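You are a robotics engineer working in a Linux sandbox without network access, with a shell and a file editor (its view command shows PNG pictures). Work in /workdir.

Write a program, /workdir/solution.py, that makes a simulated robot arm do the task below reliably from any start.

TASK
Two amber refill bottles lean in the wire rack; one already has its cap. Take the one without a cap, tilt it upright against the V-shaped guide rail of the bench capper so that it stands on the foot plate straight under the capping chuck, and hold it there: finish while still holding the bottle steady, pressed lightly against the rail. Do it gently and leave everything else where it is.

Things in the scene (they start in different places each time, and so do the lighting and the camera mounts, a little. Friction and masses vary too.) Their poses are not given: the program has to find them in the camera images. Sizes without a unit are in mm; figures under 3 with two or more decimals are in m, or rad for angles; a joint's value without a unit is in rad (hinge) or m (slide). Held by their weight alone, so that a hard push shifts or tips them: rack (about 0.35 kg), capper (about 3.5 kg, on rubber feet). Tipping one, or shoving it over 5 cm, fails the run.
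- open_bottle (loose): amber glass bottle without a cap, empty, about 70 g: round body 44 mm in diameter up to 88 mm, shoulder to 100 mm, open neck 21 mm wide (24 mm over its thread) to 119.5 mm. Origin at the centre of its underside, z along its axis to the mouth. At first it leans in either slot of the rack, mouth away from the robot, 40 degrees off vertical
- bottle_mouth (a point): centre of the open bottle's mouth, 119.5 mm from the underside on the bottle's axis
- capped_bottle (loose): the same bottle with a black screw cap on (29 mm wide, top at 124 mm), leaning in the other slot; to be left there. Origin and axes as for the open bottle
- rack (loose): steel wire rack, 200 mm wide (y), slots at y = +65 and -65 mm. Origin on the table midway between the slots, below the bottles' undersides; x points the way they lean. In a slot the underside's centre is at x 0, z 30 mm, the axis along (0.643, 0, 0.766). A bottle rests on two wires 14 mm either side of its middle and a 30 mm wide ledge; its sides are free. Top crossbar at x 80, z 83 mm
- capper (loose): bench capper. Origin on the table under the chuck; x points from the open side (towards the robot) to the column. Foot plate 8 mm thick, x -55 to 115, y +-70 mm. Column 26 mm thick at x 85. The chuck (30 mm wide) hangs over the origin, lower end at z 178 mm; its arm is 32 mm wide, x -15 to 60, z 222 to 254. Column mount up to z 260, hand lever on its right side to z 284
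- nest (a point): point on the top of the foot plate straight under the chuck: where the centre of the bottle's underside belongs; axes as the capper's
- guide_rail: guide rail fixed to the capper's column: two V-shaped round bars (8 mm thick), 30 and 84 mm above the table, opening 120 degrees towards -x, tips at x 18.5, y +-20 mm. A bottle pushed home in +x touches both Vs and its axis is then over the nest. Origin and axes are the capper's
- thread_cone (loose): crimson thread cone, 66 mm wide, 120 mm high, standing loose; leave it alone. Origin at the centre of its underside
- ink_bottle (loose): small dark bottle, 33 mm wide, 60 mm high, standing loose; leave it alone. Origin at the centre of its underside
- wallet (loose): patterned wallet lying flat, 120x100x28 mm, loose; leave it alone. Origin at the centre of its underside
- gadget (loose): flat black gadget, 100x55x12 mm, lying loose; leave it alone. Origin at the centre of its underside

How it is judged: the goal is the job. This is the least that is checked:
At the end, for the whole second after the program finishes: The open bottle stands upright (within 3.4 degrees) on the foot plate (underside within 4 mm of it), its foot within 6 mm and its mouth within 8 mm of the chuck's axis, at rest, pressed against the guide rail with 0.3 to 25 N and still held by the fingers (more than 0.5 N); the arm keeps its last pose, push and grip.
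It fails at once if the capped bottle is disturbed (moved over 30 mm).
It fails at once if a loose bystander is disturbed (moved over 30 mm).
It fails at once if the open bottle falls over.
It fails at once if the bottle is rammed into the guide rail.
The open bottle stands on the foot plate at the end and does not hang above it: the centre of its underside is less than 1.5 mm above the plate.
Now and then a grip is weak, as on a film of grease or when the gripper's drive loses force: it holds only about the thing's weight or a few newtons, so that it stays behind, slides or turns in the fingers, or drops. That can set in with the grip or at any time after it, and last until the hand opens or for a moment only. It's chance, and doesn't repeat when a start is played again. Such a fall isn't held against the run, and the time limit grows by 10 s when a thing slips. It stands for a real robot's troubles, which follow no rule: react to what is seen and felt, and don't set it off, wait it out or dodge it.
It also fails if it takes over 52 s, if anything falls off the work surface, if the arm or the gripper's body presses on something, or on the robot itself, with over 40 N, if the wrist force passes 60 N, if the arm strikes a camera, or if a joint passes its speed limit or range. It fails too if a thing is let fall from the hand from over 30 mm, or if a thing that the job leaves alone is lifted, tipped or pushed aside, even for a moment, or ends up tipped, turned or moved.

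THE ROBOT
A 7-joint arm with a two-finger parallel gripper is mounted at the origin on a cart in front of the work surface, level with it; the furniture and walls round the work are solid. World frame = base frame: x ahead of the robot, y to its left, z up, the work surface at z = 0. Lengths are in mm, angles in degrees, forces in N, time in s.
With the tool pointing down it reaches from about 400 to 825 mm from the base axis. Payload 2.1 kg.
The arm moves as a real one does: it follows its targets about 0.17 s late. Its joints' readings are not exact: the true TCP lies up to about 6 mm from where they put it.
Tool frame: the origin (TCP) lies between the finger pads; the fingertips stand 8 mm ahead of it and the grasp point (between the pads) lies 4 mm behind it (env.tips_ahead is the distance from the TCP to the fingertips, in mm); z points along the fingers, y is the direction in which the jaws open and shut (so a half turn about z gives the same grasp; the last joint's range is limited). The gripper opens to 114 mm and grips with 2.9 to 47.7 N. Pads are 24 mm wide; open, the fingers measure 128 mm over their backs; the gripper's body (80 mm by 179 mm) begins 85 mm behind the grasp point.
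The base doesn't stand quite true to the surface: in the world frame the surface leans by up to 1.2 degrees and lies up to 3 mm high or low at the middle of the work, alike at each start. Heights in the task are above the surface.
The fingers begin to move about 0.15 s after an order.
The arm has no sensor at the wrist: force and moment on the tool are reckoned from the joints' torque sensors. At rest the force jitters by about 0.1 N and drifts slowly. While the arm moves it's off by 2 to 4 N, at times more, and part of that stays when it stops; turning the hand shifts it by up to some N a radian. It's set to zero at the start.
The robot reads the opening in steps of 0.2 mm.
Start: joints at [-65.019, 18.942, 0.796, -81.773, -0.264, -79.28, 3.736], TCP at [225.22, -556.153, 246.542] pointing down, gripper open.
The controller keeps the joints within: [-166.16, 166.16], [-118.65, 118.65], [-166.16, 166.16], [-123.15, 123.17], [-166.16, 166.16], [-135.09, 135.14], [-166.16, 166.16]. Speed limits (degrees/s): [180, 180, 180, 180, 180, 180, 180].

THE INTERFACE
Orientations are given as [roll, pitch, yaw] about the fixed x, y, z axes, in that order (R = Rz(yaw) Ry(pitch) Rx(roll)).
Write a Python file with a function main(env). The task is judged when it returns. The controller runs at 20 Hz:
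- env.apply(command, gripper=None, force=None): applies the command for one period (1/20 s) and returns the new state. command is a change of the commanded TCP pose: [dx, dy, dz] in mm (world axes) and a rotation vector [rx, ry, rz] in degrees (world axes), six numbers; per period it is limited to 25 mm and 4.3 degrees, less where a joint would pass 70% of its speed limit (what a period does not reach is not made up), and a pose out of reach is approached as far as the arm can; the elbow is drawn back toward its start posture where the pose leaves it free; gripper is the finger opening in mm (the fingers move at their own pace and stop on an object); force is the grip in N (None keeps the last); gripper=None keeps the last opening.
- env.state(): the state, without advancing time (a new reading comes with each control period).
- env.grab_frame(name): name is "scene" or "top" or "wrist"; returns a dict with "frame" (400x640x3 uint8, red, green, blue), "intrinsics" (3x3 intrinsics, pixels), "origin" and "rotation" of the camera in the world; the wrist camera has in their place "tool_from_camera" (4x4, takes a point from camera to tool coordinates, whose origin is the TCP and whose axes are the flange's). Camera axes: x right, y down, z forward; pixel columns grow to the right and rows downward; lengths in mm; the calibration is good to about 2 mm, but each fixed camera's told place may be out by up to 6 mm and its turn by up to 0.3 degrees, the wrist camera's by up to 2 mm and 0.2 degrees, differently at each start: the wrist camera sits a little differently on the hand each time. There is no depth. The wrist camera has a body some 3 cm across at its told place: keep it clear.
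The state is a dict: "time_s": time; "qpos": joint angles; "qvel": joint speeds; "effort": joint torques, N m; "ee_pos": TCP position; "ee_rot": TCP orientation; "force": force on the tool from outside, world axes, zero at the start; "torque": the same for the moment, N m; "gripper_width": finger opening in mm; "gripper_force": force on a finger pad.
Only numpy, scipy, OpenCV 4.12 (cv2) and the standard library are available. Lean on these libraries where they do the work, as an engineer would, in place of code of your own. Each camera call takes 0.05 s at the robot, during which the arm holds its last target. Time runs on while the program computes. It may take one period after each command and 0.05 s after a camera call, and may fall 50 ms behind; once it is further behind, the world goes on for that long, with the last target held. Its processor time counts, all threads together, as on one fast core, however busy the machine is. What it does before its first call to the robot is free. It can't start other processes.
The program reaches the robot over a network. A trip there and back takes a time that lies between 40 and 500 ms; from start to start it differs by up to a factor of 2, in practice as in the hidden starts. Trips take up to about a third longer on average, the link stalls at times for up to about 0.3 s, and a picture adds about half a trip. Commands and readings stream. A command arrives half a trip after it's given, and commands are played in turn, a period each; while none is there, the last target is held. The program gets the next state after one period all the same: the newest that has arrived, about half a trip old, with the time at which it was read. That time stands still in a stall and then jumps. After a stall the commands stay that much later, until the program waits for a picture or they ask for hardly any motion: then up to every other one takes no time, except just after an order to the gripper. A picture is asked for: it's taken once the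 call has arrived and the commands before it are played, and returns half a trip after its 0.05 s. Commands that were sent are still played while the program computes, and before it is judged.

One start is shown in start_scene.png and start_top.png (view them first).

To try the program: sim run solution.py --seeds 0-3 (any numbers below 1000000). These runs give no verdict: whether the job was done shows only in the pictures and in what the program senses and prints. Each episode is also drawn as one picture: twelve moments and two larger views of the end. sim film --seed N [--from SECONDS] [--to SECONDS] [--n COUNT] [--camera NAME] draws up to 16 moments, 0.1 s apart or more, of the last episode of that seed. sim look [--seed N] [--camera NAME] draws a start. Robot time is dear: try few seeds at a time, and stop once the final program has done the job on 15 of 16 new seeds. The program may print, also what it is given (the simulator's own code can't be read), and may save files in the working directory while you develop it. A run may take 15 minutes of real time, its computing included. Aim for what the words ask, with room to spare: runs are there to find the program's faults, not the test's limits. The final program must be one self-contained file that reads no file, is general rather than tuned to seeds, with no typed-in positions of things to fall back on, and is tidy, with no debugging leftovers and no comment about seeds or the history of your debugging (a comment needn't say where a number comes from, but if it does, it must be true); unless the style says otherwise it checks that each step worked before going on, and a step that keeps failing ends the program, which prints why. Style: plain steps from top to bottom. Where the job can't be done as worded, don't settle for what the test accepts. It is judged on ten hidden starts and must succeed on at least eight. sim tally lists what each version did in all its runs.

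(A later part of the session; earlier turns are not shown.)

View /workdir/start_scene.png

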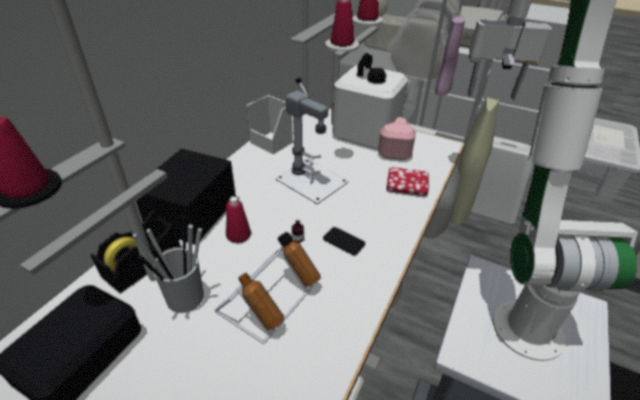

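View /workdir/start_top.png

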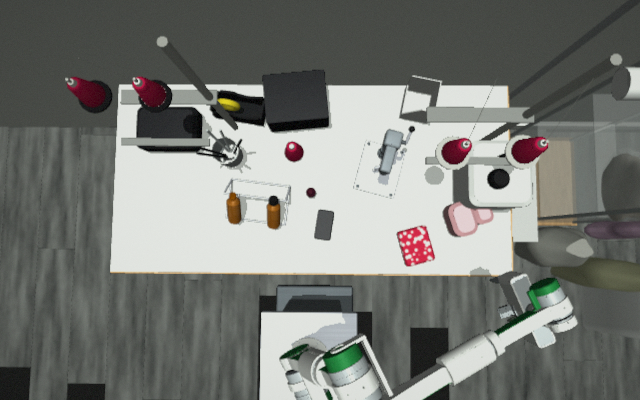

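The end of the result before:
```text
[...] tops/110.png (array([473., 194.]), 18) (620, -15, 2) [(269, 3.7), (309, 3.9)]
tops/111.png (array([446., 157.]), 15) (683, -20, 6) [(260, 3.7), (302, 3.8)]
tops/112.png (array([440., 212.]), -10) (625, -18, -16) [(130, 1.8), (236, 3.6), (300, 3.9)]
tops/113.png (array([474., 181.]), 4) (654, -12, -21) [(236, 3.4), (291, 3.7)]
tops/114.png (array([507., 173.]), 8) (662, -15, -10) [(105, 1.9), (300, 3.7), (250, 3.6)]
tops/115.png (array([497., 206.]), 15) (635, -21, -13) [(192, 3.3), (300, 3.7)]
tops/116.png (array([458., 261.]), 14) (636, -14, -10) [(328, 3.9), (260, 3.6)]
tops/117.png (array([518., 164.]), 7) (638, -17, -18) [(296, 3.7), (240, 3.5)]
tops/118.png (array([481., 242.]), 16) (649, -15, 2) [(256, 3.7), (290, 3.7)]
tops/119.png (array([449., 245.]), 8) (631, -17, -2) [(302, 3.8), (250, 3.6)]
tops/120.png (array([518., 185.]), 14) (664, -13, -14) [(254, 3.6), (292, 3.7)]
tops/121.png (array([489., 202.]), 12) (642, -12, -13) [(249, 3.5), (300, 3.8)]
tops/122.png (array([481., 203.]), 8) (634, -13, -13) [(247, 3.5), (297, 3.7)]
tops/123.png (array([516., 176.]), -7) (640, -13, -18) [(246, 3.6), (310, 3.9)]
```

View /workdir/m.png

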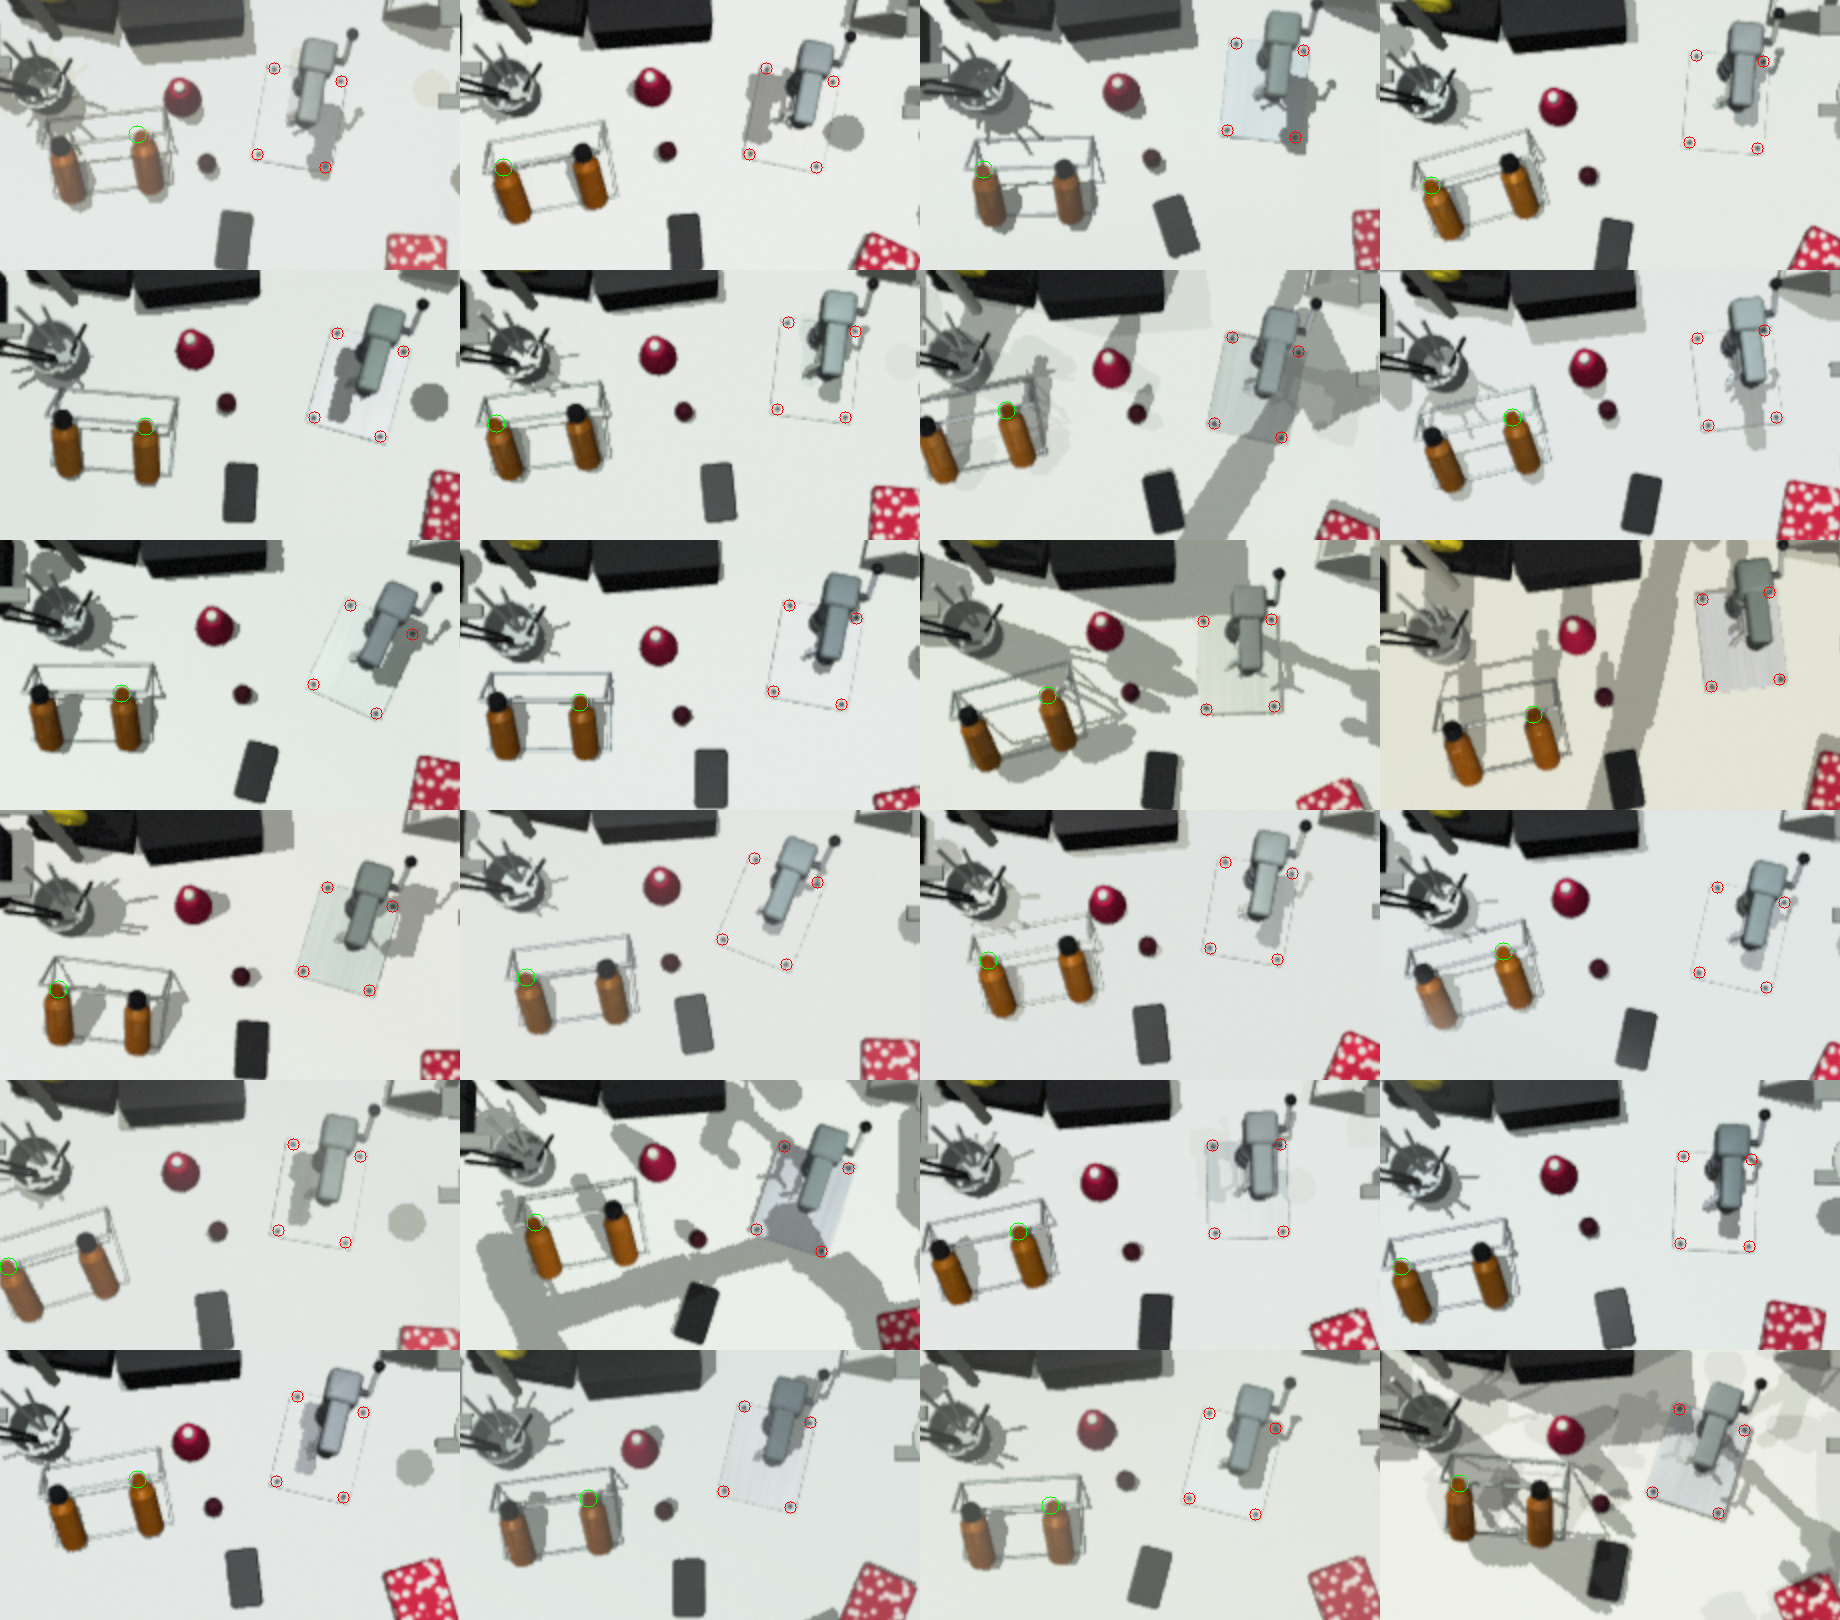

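```bash
cd /workdir; cat > dev/off11.py <<'E'
from dev.u import *
import solution as S,glob,inspect,re,time
p0=pickle.load(open('data/p0.pkl','rb'))['top']
src=inspect.getsource(S.find_capper).replace("            if score > best_score:","            ALL.append((score,capper,np.sum(np.exp(-(misses / 6) ** 2))))\n            if score > best_score:")
for n in sorted(glob.glob('tops/*.png')):
    im=cv2.imread(n);v=S.View(dict(p0,frame=im[:,:,::-1]),np.eye(4))
    g=dict(vars(S),ALL=[]);exec(src,g);t=time.process_time();c=g['find_capper'](v);t=time.process_time()-t;A=sorted(g['ALL'],key=lambda a:-a[0])
    wrong=[a[0] for a in A if np.linalg.norm(a[1][:3,3]-c[:3,3])>20]
    r=S.find_rack(v);w=cv2.blur(v.image[...,0]-v.image[...,2],(3,3));red=cv2.blur(v.image[...,0],(3,3))
    H=S.transform(c,[(x,0,254) for x in range(0,100,10)]);hs=v.sample(v.image,H)
    print(n,'%.2f dots %.2f wrong %.2f t %.2f'%(A[0][0],A[0][2],wrong[0],t),'head',np.median(hs,0).round(2),'red',[round(float(v.sample(red,b.at(115.5))[0]),2) for b in r[1:]],'warm',[round(float(v.sample(w,b.at(113))[0]),2) for b in r[1:]],[[round(cv2.contourArea(o)) for o in S.amber_outlines(v,s)] for s in (.25,.45)])
E
python3 -m dev.off11
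```

```text
tops/100.png 4.63 dots 3.63 wrong 2.99 t 0.11 head [0.73 0.77 0.75] red [0.7, 0.34] warm [0.26, 0.0] [[220, 260, 318], [126]]
tops/101.png 6.28 dots 3.28 wrong 3.95 t 0.13 head [0.7  0.75 0.76] red [0.55, 0.1] warm [0.52, 0.0] [[174, 300, 240], [300, 240]]
tops/102.png 6.56 dots 3.96 wrong 4.80 t 0.19 head [0.6  0.66 0.65] red [0.54, 0.26] warm [0.31, 0.0] [[247, 303], [148]]
tops/103.png 6.89 dots 3.89 wrong 4.26 t 0.10 head [0.68 0.72 0.74] red [0.56, 0.08] warm [0.55, -0.01] [[168, 304, 247], [304, 247]]
tops/104.png 6.90 dots 3.90 wrong 4.20 t 0.13 head [0.6  0.67 0.66] red [0.51, 0.09] warm [0.49, -0.01] [[203, 262, 306], [262, 306]]
tops/105.png 6.75 dots 3.85 wrong 4.00 t 0.14 head [0.7  0.77 0.77] red [0.51, 0.09] warm [0.49, -0.0] [[162, 246, 303], [246, 303]]
tops/106.png 6.52 dots 3.92 wrong 4.43 t 0.21 head [0.63 0.68 0.69] red [0.44, 0.09] warm [0.41, -0.01] [[212, 282, 314], [282, 314]]
tops/107.png 6.66 dots 3.66 wrong 3.60 t 0.14 head [0.72 0.78 0.79] red [0.56, 0.08] warm [0.55, -0.01] [[196, 257, 292], [257, 292]]
tops/108.png 6.77 dots 3.97 wrong 4.30 t 0.24 head [0.56 0.59 0.63] red [0.46, 0.07] warm [0.43, -0.01] [[198, 260, 293], [260, 293]]
tops/109.png 6.93 dots 3.93 wrong 4.16 t 0.10 head [0.58 0.64 0.66] red [0.47, 0.09] warm [0.45, -0.01] [[172, 264, 302], [264, 302]]
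tops/110.png 6.23 dots 3.93 wrong 4.30 t 0.27 head [0.57 0.6  0.59] red [0.54, 0.07] warm [0.52, -0.01] [[178, 269, 309], [269, 309]]
tops/111.png 5.58 dots 2.78 wrong 4.92 t 0.14 head [0.53 0.58 0.58] red [0.41, 0.11] warm [0.37, -0.02] [[260, 302], [260, 302]]
tops/112.png 6.90 dots 3.90 wrong 4.28 t 0.16 head [0.55 0.6  0.59] red [0.52, 0.08] warm [0.5, 0.01] [[181, 236, 300], [236, 300]]
tops/113.png 6.21 dots 3.21 wrong 4.25 t 0.12 head [0.71 0.77 0.8 ] red [0.56, 0.26] warm [0.32, 0.0] [[236, 291], [236, 290]]
tops/114.png 6.98 dots 3.98 wrong 3.98 t 0.10 head [0.75 0.8  0.79] red [0.61, 0.1] warm [0.58, -0.01] [[174, 300, 250], [300, 250]]
tops/115.png 6.95 dots 3.95 wrong 4.18 t 0.09 head [0.64 0.71 0.72] red [0.63, 0.21] warm [0.6, -0.01] [[167, 260, 300], [108, 300]]
tops/116.png 5.10 dots 3.90 wrong 3.29 t 0.06 head [0.72 0.75 0.74] red [0.62, 0.29] warm [0.34, 0.0] [[328, 260], [318, 253]]
tops/117.png 6.72 dots 3.92 wrong 4.96 t 0.19 head [0.59 0.65 0.66] red [0.46, 0.1] warm [0.41, -0.0] [[296, 240], [296, 240]]
tops/118.png 6.09 dots 3.29 wrong 3.87 t 0.08 head [0.68 0.73 0.73] red [0.52, 0.1] warm [0.49, -0.01] [[256, 290], [256, 290]]
tops/119.png 5.89 dots 2.99 wrong 4.23 t 0.10 head [0.54 0.6  0.62] red [0.5, 0.08] warm [0.47, -0.01] [[187, 302, 250], [302, 250]]
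tops/120.png 6.99 dots 3.99 wrong 3.90 t 0.09 head [0.73 0.75 0.79] red [0.58, 0.09] warm [0.56, -0.02] [[254, 292], [254, 292]]
tops/121.png 6.51 dots 3.51 wrong 3.71 t 0.14 head [0.54 0.58 0.6 ] red [0.5, 0.29] warm [0.24, -0.0] [[151, 251, 300], [198, 266]]
tops/122.png 6.97 dots 3.97 wrong 3.70 t 0.11 head [0.64 0.7  0.72] red [0.59, 0.33] warm [0.25, 0.01] [[186, 257, 316], [102]]
tops/123.png 6.87 dots 3.97 wrong 4.74 t 0.20 head [0.6  0.65 0.65] red [0.54, 0.08] warm [0.52, -0.0] [[172, 246, 310], [246, 310]]
```

```bash
cd /workdir; python3 - <<'E'
from dev.u import *
import solution as S,glob
p0=pickle.load(open('data/p0.pkl','rb'))['top'];o=[]
for n in sorted(glob.glob('tops/*.png')):
    v=S.View(dict(p0,frame=cv2.imread(n)[:,:,::-1]),np.eye(4));c=S.find_capper(v)
    P=np.array([(x,y,275) for x in range(95,140) for y in range(-60,-28)],float);g=v.sample(cv2.GaussianBlur(v.grey,(0,0),1.2),S.transform(c,P));o.append(np.r_[P[g.argmin()],g.min()])
o=np.array(o);print(np.median(o,0),o.std(0),o.max(0))
E
python3 - <<'E'
from dev.ed import Ed
s=open('solution.py').read()
def cut(a,b): return s[s.index(a):s.index(b)]
with Ed() as rep:
    rep("saturation=0.36):","saturation=0.28):")
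    rep('''    return [outline for outline in outlines
            if cv2.contourArea(outline) > max(100, 1.8 * cv2.arcLength(outline, True))]
''','''    return sorted((outline for outline in outlines if stoutness(outline) > 2.4), key=stoutness, reverse=True)
''')
    rep('''def amber_outlines(''','''def stoutness(outline):
    return cv2.contourArea(outline) / (cv2.arcLength(outline, True) + 1)


def amber_outlines(''')
    rep('"""The outlines of stout amber things, drawn where their colour has faded to half."""','"""The outlines of amber things, stoutest first, drawn where their colour has faded to half."""')
    rep("for outline in sorted(outlines, key=cv2.contourArea, reverse=True):","for outline in outlines:")
    rep("centre_of(max(outlines, key=cv2.contourArea))","centre_of(outlines[0])")
    rep('''    red = cv2.blur(top.image[..., 0], (3, 3))
    capped, uncapped = sorted(bottles, key=lambda bottle: top.sample(red, bottle.at(MOUTH - 4))[0])''','''    warmth = cv2.blur(top.image[..., 0] - top.image[..., 2], (3, 3))
    capped, uncapped = sorted(bottles, key=lambda bottle: top.sample(warmth, bottle.at(MOUTH - 6))[0])''')
    rep("dark dots spaced like its screws, round a blue-grey head.","dots spaced like its screws, its blue-grey head, its knob.")
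    rep("grey < 0.75 * background - 0.005","grey < 0.82 * background - 0.01")
    rep("    blueness = top.image[..., 2] - 1.04 * top.image[..., 0]\n","    blueness = cv2.blur(top.image, (3, 3)) @ np.float32([-1, 0.5, 0.5])\n")
    rep("+ 2 * np.mean(top.sample(blueness, transform(capper, head)) > 0)","+ 2 * np.mean(top.sample(blueness, transform(capper, head)) > 0.015)\n                     + 2 * (1 - top.sample(grey, transform(capper, LEVER_KNOB))[0])")
    rep("SCREW_RADIUS = 4.5\n","SCREW_RADIUS = 4.5\nLEVER_KNOB = (116, -41, 275)\n")
    rep("None, 4.0","None, 5.0")
    rep("        mask = (view.image.min(axis=2) < 0.38).astype(np.uint8)\n","        mask = ((view.image.min(axis=2) < 0.38) | (np.ptp(view.image, axis=2) > 0.22)).astype(np.uint8)\n")
    rep('''            bottle = measure_bottle(view, guesses, 20.0, 30.0)
            if bottle is not None:
                return bottle
''','''            bottle = measure_bottle(view, guesses, 20.0, 30.0)
            if bottle is not None:
                # From above, a standing bottle's tilt cannot be told well.
                return Bottle(bottle.at(BOTTLE_MIDDLE) - BOTTLE_MIDDLE * Z, Z) if bottle.axis[2] > 0.93 else bottle
''')
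E
python3 -m dev.off11 | cut -c1-50;  python3 -m dev.off10 | cut -c1-150;python3 -m dev.off9 | cut -c1-100
```

```text
[119.    -38.5   275.      0.195] [3.529 2.821 0.    0.074] [127.    -35.    275.      0.391]
tops/100.png 8.08 dots 3.83 wrong 4.82 t 0.16 head
tops/101.png 8.12 dots 3.41 wrong 5.27 t 0.12 head
tops/102.png 7.90 dots 3.85 wrong 5.70 t 0.17 head
tops/103.png 7.64 dots 2.94 wrong 5.24 t 0.13 head
tops/104.png 7.79 dots 3.81 wrong 6.22 t 0.16 head
tops/105.png 8.49 dots 3.88 wrong 5.48 t 0.20 head
tops/106.png 7.66 dots 3.94 wrong 5.22 t 0.18 head
tops/107.png 7.09 dots 2.97 wrong 4.69 t 0.12 head
tops/108.png 8.08 dots 3.89 wrong 5.74 t 0.16 head
tops/109.png 8.03 dots 3.76 wrong 5.50 t 0.20 head
tops/110.png 8.11 dots 3.91 wrong 5.33 t 0.22 head
tops/111.png 7.50 dots 3.33 wrong 5.16 t 0.19 head
tops/112.png 8.25 dots 3.65 wrong 5.49 t 0.18 head
tops/113.png 7.41 dots 2.92 wrong 5.19 t 0.20 head
tops/114.png 8.56 dots 3.90 wrong 5.58 t 0.11 head
tops/115.png 8.27 dots 3.88 wrong 4.77 t 0.17 head
tops/116.png 8.23 dots 3.97 wrong 4.61 t 0.14 head
tops/117.png 8.20 dots 3.85 wrong 6.19 t 0.19 head
tops/118.png 7.42 dots 2.83 wrong 5.29 t 0.17 head
tops/119.png 7.39 dots 2.90 wrong 5.75 t 0.19 head
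tops/120.png 8.62 dots 3.98 wrong 4.89 t 0.13 head
tops/121.png 7.91 dots 3.53 wrong 5.45 t 0.19 head
tops/122.png 8.23 dots 3.94 wrong 5.34 t 0.19 head
tops/123.png 7.46 dots 2.83 wrong 5.19 t 0.29 head
tops/100.png (array([508., 186.]), 10) (622, -11, -10) [(318, 3.8), (258, 3.4), (212, 2.6)]
tops/101.png (array([480., 213.]), 7) (633, -16, -10) [(300, 3.7), (240, 3.5)]
tops/102.png (array([464., 191.]), -2) (686, -17, -6) [(303, 3.9), (247, 3.5)]
tops/103.png (array([459., 193.]), 13) (667, -18, -5) [(304, 3.7), (247, 3.6)]
tops/104.png (array([490., 194.]), -1) (653, -19, -16) [(306, 4.0), (262, 3.7)]
tops/105.png (array([498., 228.]), 4) (677, -19, -7) [(303, 3.8), (246, 3.5)]
tops/106.png (array([499., 264.]), 15) (636, -16, -12) [(314, 3.9), (282, 3.8)]
tops/107.png (array([487., 189.]), 17) (666, -20, 7) [(292, 3.6), (257, 3.6)]
tops/108.png (array([489., 224.]), 4) (649, -20, -25) [(293, 3.8), (260, 3.7)]
tops/109.png (array([475., 228.]), 4) (652, -19, -11) [(302, 3.9), (264, 3.7)]
tops/110.png (array([473., 194.]), 18) (619, -15, 2) [(309, 3.9), (269, 3.7)]
tops/111.png (array([446., 157.]), 15) (683, -20, 7) [(302, 3.8), (260, 3.7)]
tops/112.png (array([440., 212.]), -10) (624, -18, -15) [(300, 3.9), (236, 3.6)]
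tops/113.png (array([474., 181.]), 4) (652, -12, -22) [(291, 3.7), (236, 3.4)]
tops/114.png (array([507., 173.]), 8) (663, -15, -10) [(300, 3.7), (250, 3.6)]
tops/115.png (array([493., 201.]), 19) (633, -20, -12) [(300, 3.7), (260, 3.6)]
tops/116.png (array([458., 261.]), 14) (636, -14, -10) [(328, 3.9), (260, 3.6)]
tops/117.png (array([518., 164.]), 7) (638, -17, -18) [(296, 3.7), (240, 3.5)]
tops/118.png (array([481., 242.]), 16) (649, -15, 2) [(290, 3.7), (256, 3.7)]
tops/119.png (array([449., 245.]), 8) (631, -17, -2) [(302, 3.8), (250, 3.6)]
tops/120.png (array([518., 185.]), 14) (664, -13, -13) [(292, 3.7), (254, 3.6)]
tops/121.png (array([489., 202.]), 12) (643, -12, -13) [(300, 3.8), (251, 3.5)]
tops/122.png (array([480., 202.]), 8) (633, -13, -13) [(316, 3.9), (257, 3.5)]
tops/123.png (array([516., 176.]), -7) (639, -13, -18) [(310, 3.9), (246, 3.6)]
data/r_16188.pkl r 639 -19 -14 z 3.2 [-0.2  0.1] rack [472. 234.] 15 [  5. -12.   1.] 0.99 8 [3, 3, 
data/r_16402.pkl r 638 -18 -8 z 4.1 [-0.1  0. ] rack [468. 187.] 21 [-6. -4.  1.] 0.99 8 [3, 3, 4, 3
data/r_17515.pkl r 627 -15 -1 z 3.2 [0.  0.2] rack [487. 224.] -5 [-1. -6. -1.] 0.96 7 [3, 3, 4, 3]
data/r_17657.pkl r 627 -19 -22 z 4.8 [0.1 0.2] rack [446. 161.] 11 [0. 4. 1.] 0.99 7 [2, 4, 3, 3]
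data/r_18385.pkl r 664 -20 -24 z 2.8 [0.  0.5] rack [500. 171.] 10 [ 6. -8. -2.] 0.95 7 [3, 4, 2, 3]
data/r_2396.pkl r 648 -16 -25 z 2.1 [-0.2  0.4] rack [464. 175.] -3 [-8. -5. -1.] 0.96 7 [3, 4, 3, 3
data/r_516.pkl r 646 -20 -24 z 4.8 [-0.2  0.2] rack [480. 222.] 21 [-2. -1.  0.] 0.99 7 [2, 4, 3, 3]
data/r_5342.pkl r 648 -15 -16 z 1.3 [-0.4  0.4] rack [451. 162.] 6 [-2. -3. -2.] 0.99 15 [2, 4, 3, 3
data/r_90346.pkl r 652 -14 2 z 3.9 [-0.1  0.1] rack [510. 172.] 16 [-8. -5.  1.] 0.98 5 [3, 3]
data/r_91628.pkl r 672 -18 -15 z 4.3 [0.1 0.4] rack [464. 225.] 17 [0. 0. 2.] 0.47 5 []
data/r_92738.pkl r 663 -18 -19 z 3.7 [-0.3  0.2] rack [463. 212.] -1 [ 2. -2. -1.] 0.8 9 [3, 4, 3, 3
[2535.0]
Bottle(foot=array([ 424.105, -167.022,    2.147]), axis=array([ 0.155, -0.069,  0.985])) [0.32, 0.22
[2555.0]
Bottle(foot=array([ 430.814, -176.908,    2.329]), axis=array([0.075, 0.045, 0.996])) [0.21, 0.27, 0
```

```bash
cd /workdir; sed -i 's/^LEVER_KNOB = .*/LEVER_KNOB = (119, -39, 275)/; s/None, 5.0/None, 5.5/' solution.py
cat > dev/mk.sh <<'X'
cat solution.py dev/rec.py > dev/$1.py; cat >> dev/$1.py <<E

_F = {}
def _fault(s, log, k):
    if "t0" not in _F and $2:
        _F["t0"] = len(log); print("FAULT", s["time_s"], s["ee_pos"]); return dict(gripper=$3, force=GRIP)
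    if "t0" in _F and len(log) == _F["t0"] + $4: return dict(gripper=10, force=GRIP)
    return k
E
X
bash dev/mk.sh f_drop 's["gripper_force"] > 10 and s["ee_pos"][1] < 0 and s["ee_pos"][2] > 110' 52 8
bash dev/mk.sh f_slide 's["gripper_force"] > 10 and s["ee_pos"][1] < -150 and s["ee_pos"][2] > 110' 44.3 1
bash dev/mk.sh f_low 's["gripper_force"] > 10 and s["ee_pos"][1] < -100 and s["ee_pos"][2] < 68' 45 3
sim run dev/f_slide.py --seeds 9 & sim run dev/f_drop.py --seeds 11 & sim run dev/f_low.py --seeds 12 & wait
```

```text
seed 11: ran (22.51 s, 0.24 s of it while the program computed)
  peaks (forces smoothed over 0.04 s; joint_speed as a share of its limit): {'wrist_N': 1.33, 'joint_speed': 0.59}
  printed:
    FAULT 14.6333 [463.1   -6.09 125.21]
    Attempt 1, at 16.1 s: the fingers are empty.
    Stopped: the bottle lies where the hand cannot get at it.
    log 21.2 data/r_93719.pkl [0.1, 0.2, 4.0, 8.2, 10.0, 10.8, 12.2, 16.1, 16.2, 17.0, 17.2, 20.2, 20.6, 21.0]
seed 11 drawn, picture: /workdir/pics/film_18_11.png
1 run
seed 9: ran (23.79 s, 0.16 s of it while the program computed)
  peaks (forces smoothed over 0.04 s; joint_speed as a share of its limit): {'wrist_N': 7.38, 'joint_speed': 0.44}
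  printed:
    FAULT 14.1417 [ 547.5  -154.09  139.14]
    Done, holding the bottle against the rail: foot at x 0.1, y -0.2, z -0.7 mm from the nest, tilt 0.1 degrees, 6.1 N on the rail, 5.2 N on the plate.
    log 22.4 data/r_90346.pkl [0.1, 0.2, 4.2, 8.2, 9.7, 10.5, 11.8, 15.3, 17.0, 18.6, 21.8, 21.9, 22.0, 22.1, 22.2, 22.3, 22.4]
seed 9 drawn, picture: /workdir/pics/film_17_9.png
1 run
seed 12: ran (33.68 s, 0.16 s of it while the program computed)
  peaks (forces smoothed over 0.04 s; joint_speed as a share of its limit): {'wrist_N': 7.96, 'joint_speed': 0.56}
  printed:
    FAULT 19.2 [ 600.02 -216.33   67.74]
    Attempt 1, at 20.0 s: the bottle has moved in the fingers.
    Done, holding the bottle against the rail: foot at x 0.6, y 0.1, z -1.4 mm from the nest, tilt 0.1 degrees, 7.5 N on the rail, 4.5 N on the plate.
    log 32.4 data/r_97322.pkl [0.1, 0.3, 4.2, 8.6, 10.5, 11.4, 12.8, 16.7, 18.5, 20.0, 20.2, 22.2, 23.9, 24.7, 26.3, 27.8, 31.7, 31.9, 32.0, 32.2, 32.4]
seed 12 drawn, picture: /workdir/pics/film_16_12.png
1 run
```

View /workdir/pics/film_18_11.png

```bash
cd /workdir; sim film --seed 11 --from 14.5 --to 17.5 --n 16; sim film --seed 12 --from 19 --to 33 --n 16 --camera wrist
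```

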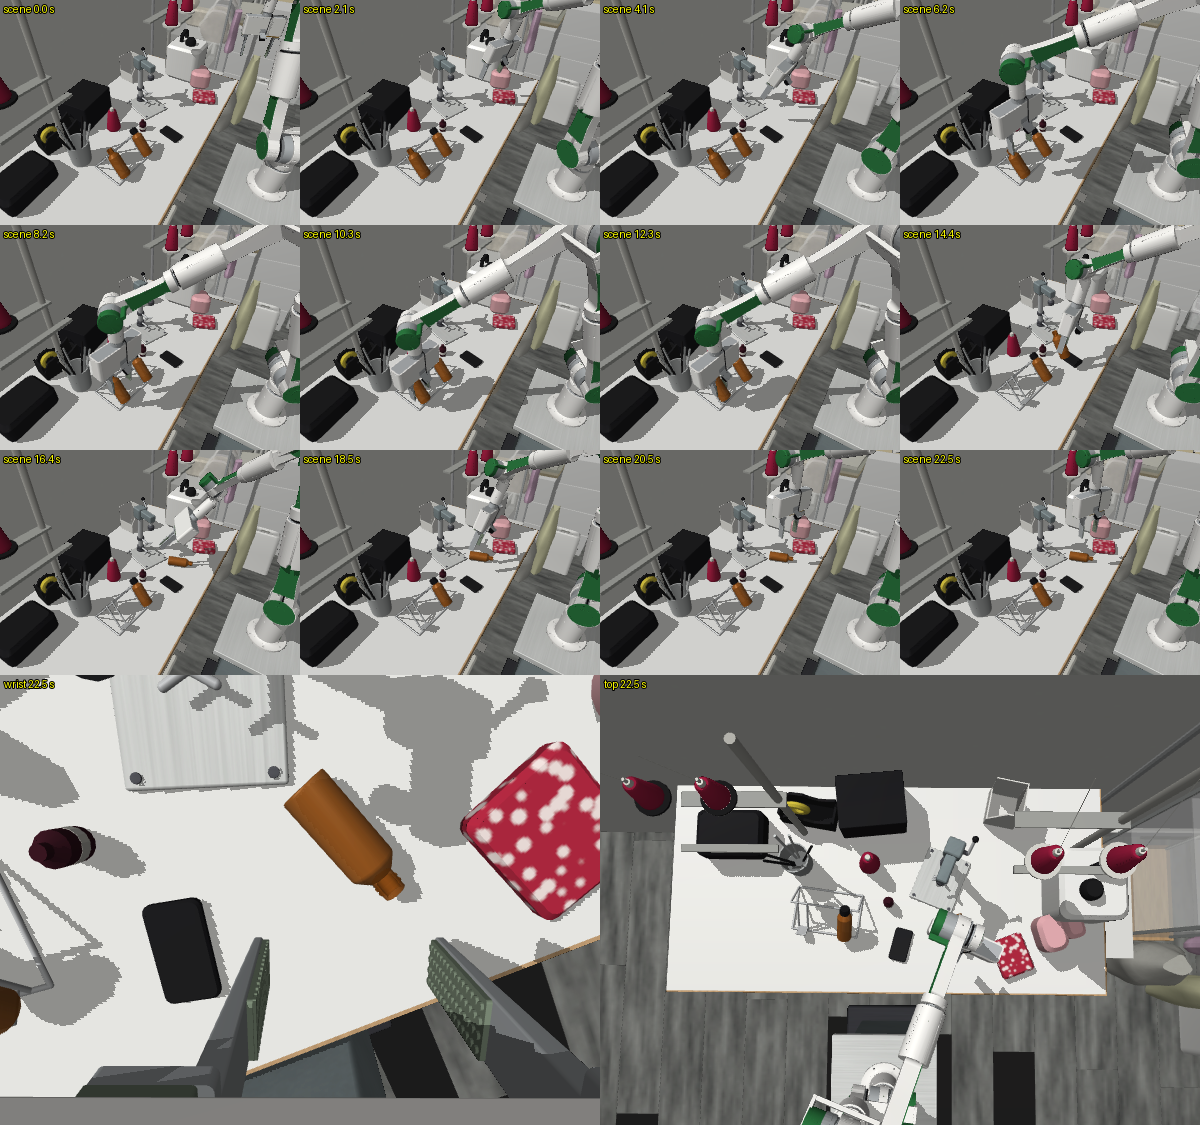

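```text
picture: /workdir/pics/part_1_11.png
picture: /workdir/pics/part_2_12.png
```

View /workdir/pics/part_2_12.png

```bash
cd /workdir; python3 - <<'E'
from dev.ed import Ed
s=open('solution.py').read()
def cut(a,b): return s[s.index(a):s.index(b)]
with Ed() as rep:
    rep('''SPARE_HOLDS = [hold(30, 55), hold(14, 65)]
''','''STEEP_HOLDS = [hold(30, 55), hold(14, 65)]
# These take it from straight above, either way round; it can then only be laid down again.
CROSS_HOLDS = [hold(0, BOTTLE_MIDDLE), hold(180, BOTTLE_MIDDLE)]
''')
    rep('''    hands = (hand_at(held, bottle, np.cross(approach, bottle.axis)) for approach in approaches)
''','''    side = np.sign(held.axis[0])
    hands = (hand_at(held, bottle, side * np.cross(approach, bottle.axis)) for approach in approaches)
''')
    rep(cut("    for held in [NEST_HOLD, *SPARE_HOLDS]:","def pointing("),'''    for held in [NEST_HOLD, *STEEP_HOLDS, *CROSS_HOLDS]:
        grasp = plan_free_hand(world, held, world.bottle)
        if grasp is not None:
            way = [*sweep(start, overhead(grasp)), backed_off(grasp)]
            if world.is_clear_way(way):
                return held, grasp, way
    raise Failure("the bottle lies where the hand cannot get at it")


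def choose_lying_place(world):
    """The hand pose that lays the held bottle on free bench, turned so that the nest's hold can be had."""
    here = world.bottle.seen_from(world.capper).at(BOTTLE_MIDDLE)[:2]
    spots = sorted([here, *product((-130, -170), (-90, -45, 0, 45, 90))], key=lambda spot: np.linalg.norm(spot - here))
    for spot, heading in product(spots, (-90, 90, -65, 65, -115, 115)):
        axis = turn(Z, heading) @ X
        bottle = Bottle(np.r_[spot, BOTTLE_WIDTH / 2 + 3] - BOTTLE_MIDDLE * axis, axis).moved(world.capper)
        if world.has_room_for(bottle) and plan_free_hand(world, NEST_HOLD, bottle) is not None:
            hand = plan_free_hand(world, world.held, bottle)
            if hand is not None:
                return hand
    raise Failure("there is no free place to turn the bottle round")


''')
    rep('''def choose_grasp(''','''def plan_free_hand(world, held, bottle):
    """The best hand pose for this bottle pose that is clear of other things and can be backed out of, or None."""
    hands = reachable_hands(held, bottle, backing_off=True)
    return next((hand for hand in hands if world.is_clear_way([hand, backed_off(hand)])), None)


def choose_grasp(''')
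    rep('''        return all(self.is_clear(transform(hand, HAND_POINTS)) for hand in hands)
''','''        return all(self.is_clear(transform(hand, HAND_POINTS)) for hand in hands)

    def has_room_for(self, bottle):
        floor = np.array(box_points((-30, -30, 0), (30, 30, 0)))
        return self.is_clear(np.vstack([floor + [*bottle.at(height)[:2], 10] for height in (15, 55, 95)]))
''')
    rep("CAPPER_BOXES = [((-22, -24, 170), (110, 50, 290)), ((35, -28, 0), (105, 28, 290))]","CAPPER_BOXES = [((-22, -24, 170), (110, 24, 265)), ((60, -55, 215), (135, 28, 290)),\n                ((35, -28, 0), (105, 28, 265)), ((-57, -72, 0), (117, 72, 10))]")
    rep('''        free = [spot for spot in spots if world.is_clear(spot.foot + box_points((-30, -30, 5), (30, 30, 5)))]
        hand = next((hand for spot in free for hand in reachable_hands(world.held, spot, backing_off=True)), None)
''','''        hands = (plan_free_hand(world, world.held, spot) for spot in spots if world.has_room_for(spot))
        hand = next((hand for hand in hands if hand is not None), None)
''')
    rep('''    if world.is_on_plate(bottle, mm=2.5, degrees=3):
        return''','''    if bottle.is_near(world.bottle, 2, 3) or world.is_on_plate(bottle, mm=2.5, degrees=3):
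        return''')
    rep('''    robot.press([-world.capper[:3, 2]], [PLATE_PUSH], robot.mean_force(0.25), 6)
''','''    touch_down(robot, world)
''')
    rep('''def put_down(''','''def touch_down(robot, world):
    """Lower the bottle until it is felt to rest or, with a grip too weak for that, must be resting."""
    robot.press([-world.capper[:3, 2]], [PLATE_PUSH], robot.mean_force(0.25), 7)
    world.bottle = world.held.moved(robot.hand)


def turn_bottle_round(robot, world):
    """Lay the bottle down again so that it can be taken in a useful way."""
    hand = choose_lying_place(world)
    way = sweep(shifted(robot.target, 90 * Z), shifted(hand, 90 * Z))
    if not world.is_clear_way(way):
        raise Failure("there is no room to turn the bottle round")
    robot.move(shifted(robot.target, 90 * Z), *way, hand)
    check_grip(robot, world)
    touch_down(robot, world)


def put_down(''')
    rep('''                take_bottle(robot, world)
''','''                take_bottle(robot, world)
                if angle_between(world.held.axis, -Z) > 83:
                    turn_bottle_round(robot, world)
                    let_go(robot, world)
                    continue
''')
E
cat > dev/off12.py <<'E'
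from dev.u import *
import solution as S, time
V=lambda f:S.View(f[2],S.pose_from_rpy(f[3]['ee_pos'],f[3]['ee_rot']))
names={id(h):n for h,n in zip([S.NEST_HOLD,*S.STEEP_HOLDS,*S.CROSS_HOLDS],['50','30','14','+0','-0'])}
def tryit(w,start):
    try:
        h,g,way=S.choose_grasp(w,start);n=names[id(h)]
    except S.Failure: return '..'
    try:
        w.held=h
        if n[1]=='0' and n[0] in '+-':
            hand=S.choose_lying_place(w)
            if not w.is_clear_way(S.sweep(S.shifted(g,90*S.Z),S.shifted(hand,90*S.Z))): return n+'w'
        else:
            goal=S.plan_hand(h,w.upright(-82,0,85));r=S.overhead(g)
            if not w.is_clear_way(S.sweep(r,S.shifted(goal,30*S.Z))[:-1]): return n+'w'
    except S.Failure: return n+'!'
    return n
for n in ('93719','91628'):
    log,fr=pickle.load(open(f'data/r_{n}.pkl','rb'))
    class R:
        def look(s,c): return V(fr[c=='scene'])
    w=S.survey(R());w.capper=S.measure_capper(V(fr[2]),w.capper,8,np.array([1,1,3]),3)
    v=V(fr[-1]);centre=S.centre_of([o for o in S.amber_outlines(v) if S.depth_inside(v,o,w.capped.at(52))<0][0])
    w.bottle=S.measure_bottle(v,[S.Bottle(v.at_height(centre,22)-52*a,a) for a in [S.turn(S.Z,hd)@S.X for hd in range(0,360,60)]],20,30)
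    t=time.process_time();print(w.bottle,tryit(w,v.hand),time.process_time()-t)
    for xy in ((370,60),(400,150),(480,30),(500,-120),(500,-170),(590,-60),(420,-180),(450,-270)):
        o=[];t=time.process_time();start=S.pointing(S.turn(S.Z,S.bearing(xy))@[np.clip(np.hypot(*xy)-30,430,500),0,200],S.bearing(xy),90)
        for hd in range(-180,180,30):
            a=S.turn(S.Z,hd)@S.X;w.bottle=S.Bottle(np.r_[xy,24]-52*a,a);o.append(tryit(w,start) if w.has_room_for(w.bottle) else 'x')
        w.bottle=S.Bottle(np.r_[xy,2.],S.Z);o.append(tryit(w,start))
        print(xy,' '.join(f'{x:4}' for x in o),round(time.process_time()-t,1))
E
python3 -m dev.off12
```

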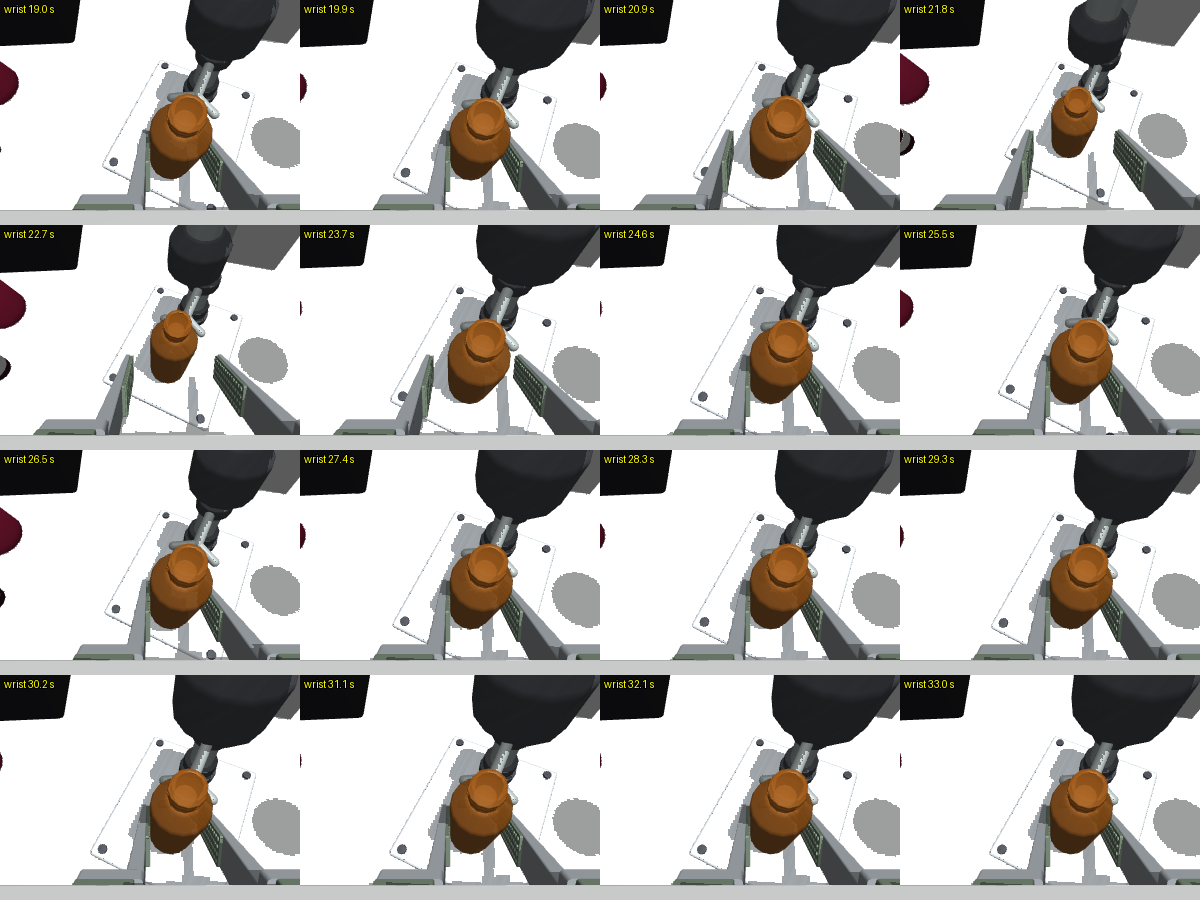

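```text
Bottle(foot=array([ 508.81 , -213.455,   21.088]), axis=array([-0.953, -0.301,  0.025])) +0 0.917221928
(370, 60) ..   ..   ..   x    30   14   ..   x    ..   ..   ..   ..   50   3.0
(400, 150) x    ..   ..   ..   x    x    x    ..   ..   14   x    x    50   1.9
(480, 30) ..   x    x    x    x    x    ..   x    x    x    x    x    50   0.8
(500, -120) x    x    30   x    x    x    x    x    30   x    x    x    50   1.5
(500, -170) x    x    x    x    x    x    x    x    x    x    x    x    50   0.6
(590, -60) x    x    x    x    x    x    x    x    x    x    x    x    50   1.1
(420, -180) -0   +0   14   30   30   14   +0   14   50   +0   +0   -0   50   6.1
(450, -270) +0   +0   x    x    +0   50   14   +0   x    x    +0   -0   50   5.9
Bottle(foot=array([573.318,  63.691,  22.931]), axis=array([ 0.69 , -0.724,  0.005])) .. 0.4595600549999972
(370, 60) ..   ..   ..   x    x    30   30   30   50   x    ..   ..   50   2.9
(400, 150) ..   ..   ..   ..   50   30   30   30   14   30   ..   ..   50   3.2
(480, 30) -0   x    x    x    x    30   14   x    x    x    x    +0   50   1.9
(500, -120) -0   14   30   x    x    x    14   30   30   x    x    x    50   2.5
(500, -170) 14   30   30   50   +0   +0   +0   +0   30   50   14   -0   50   5.0
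(590, -60) x    x    x    x    x    x    x    x    x    x    x    x    50   1.0
(420, -180) -0   +0   14   30   14   50w  14   50   50   +0   +0   -0   50   4.7
(450, -270) +0   +0   x    x    ..   50w  14   14   x    x    ..   ..   50   4.6
```

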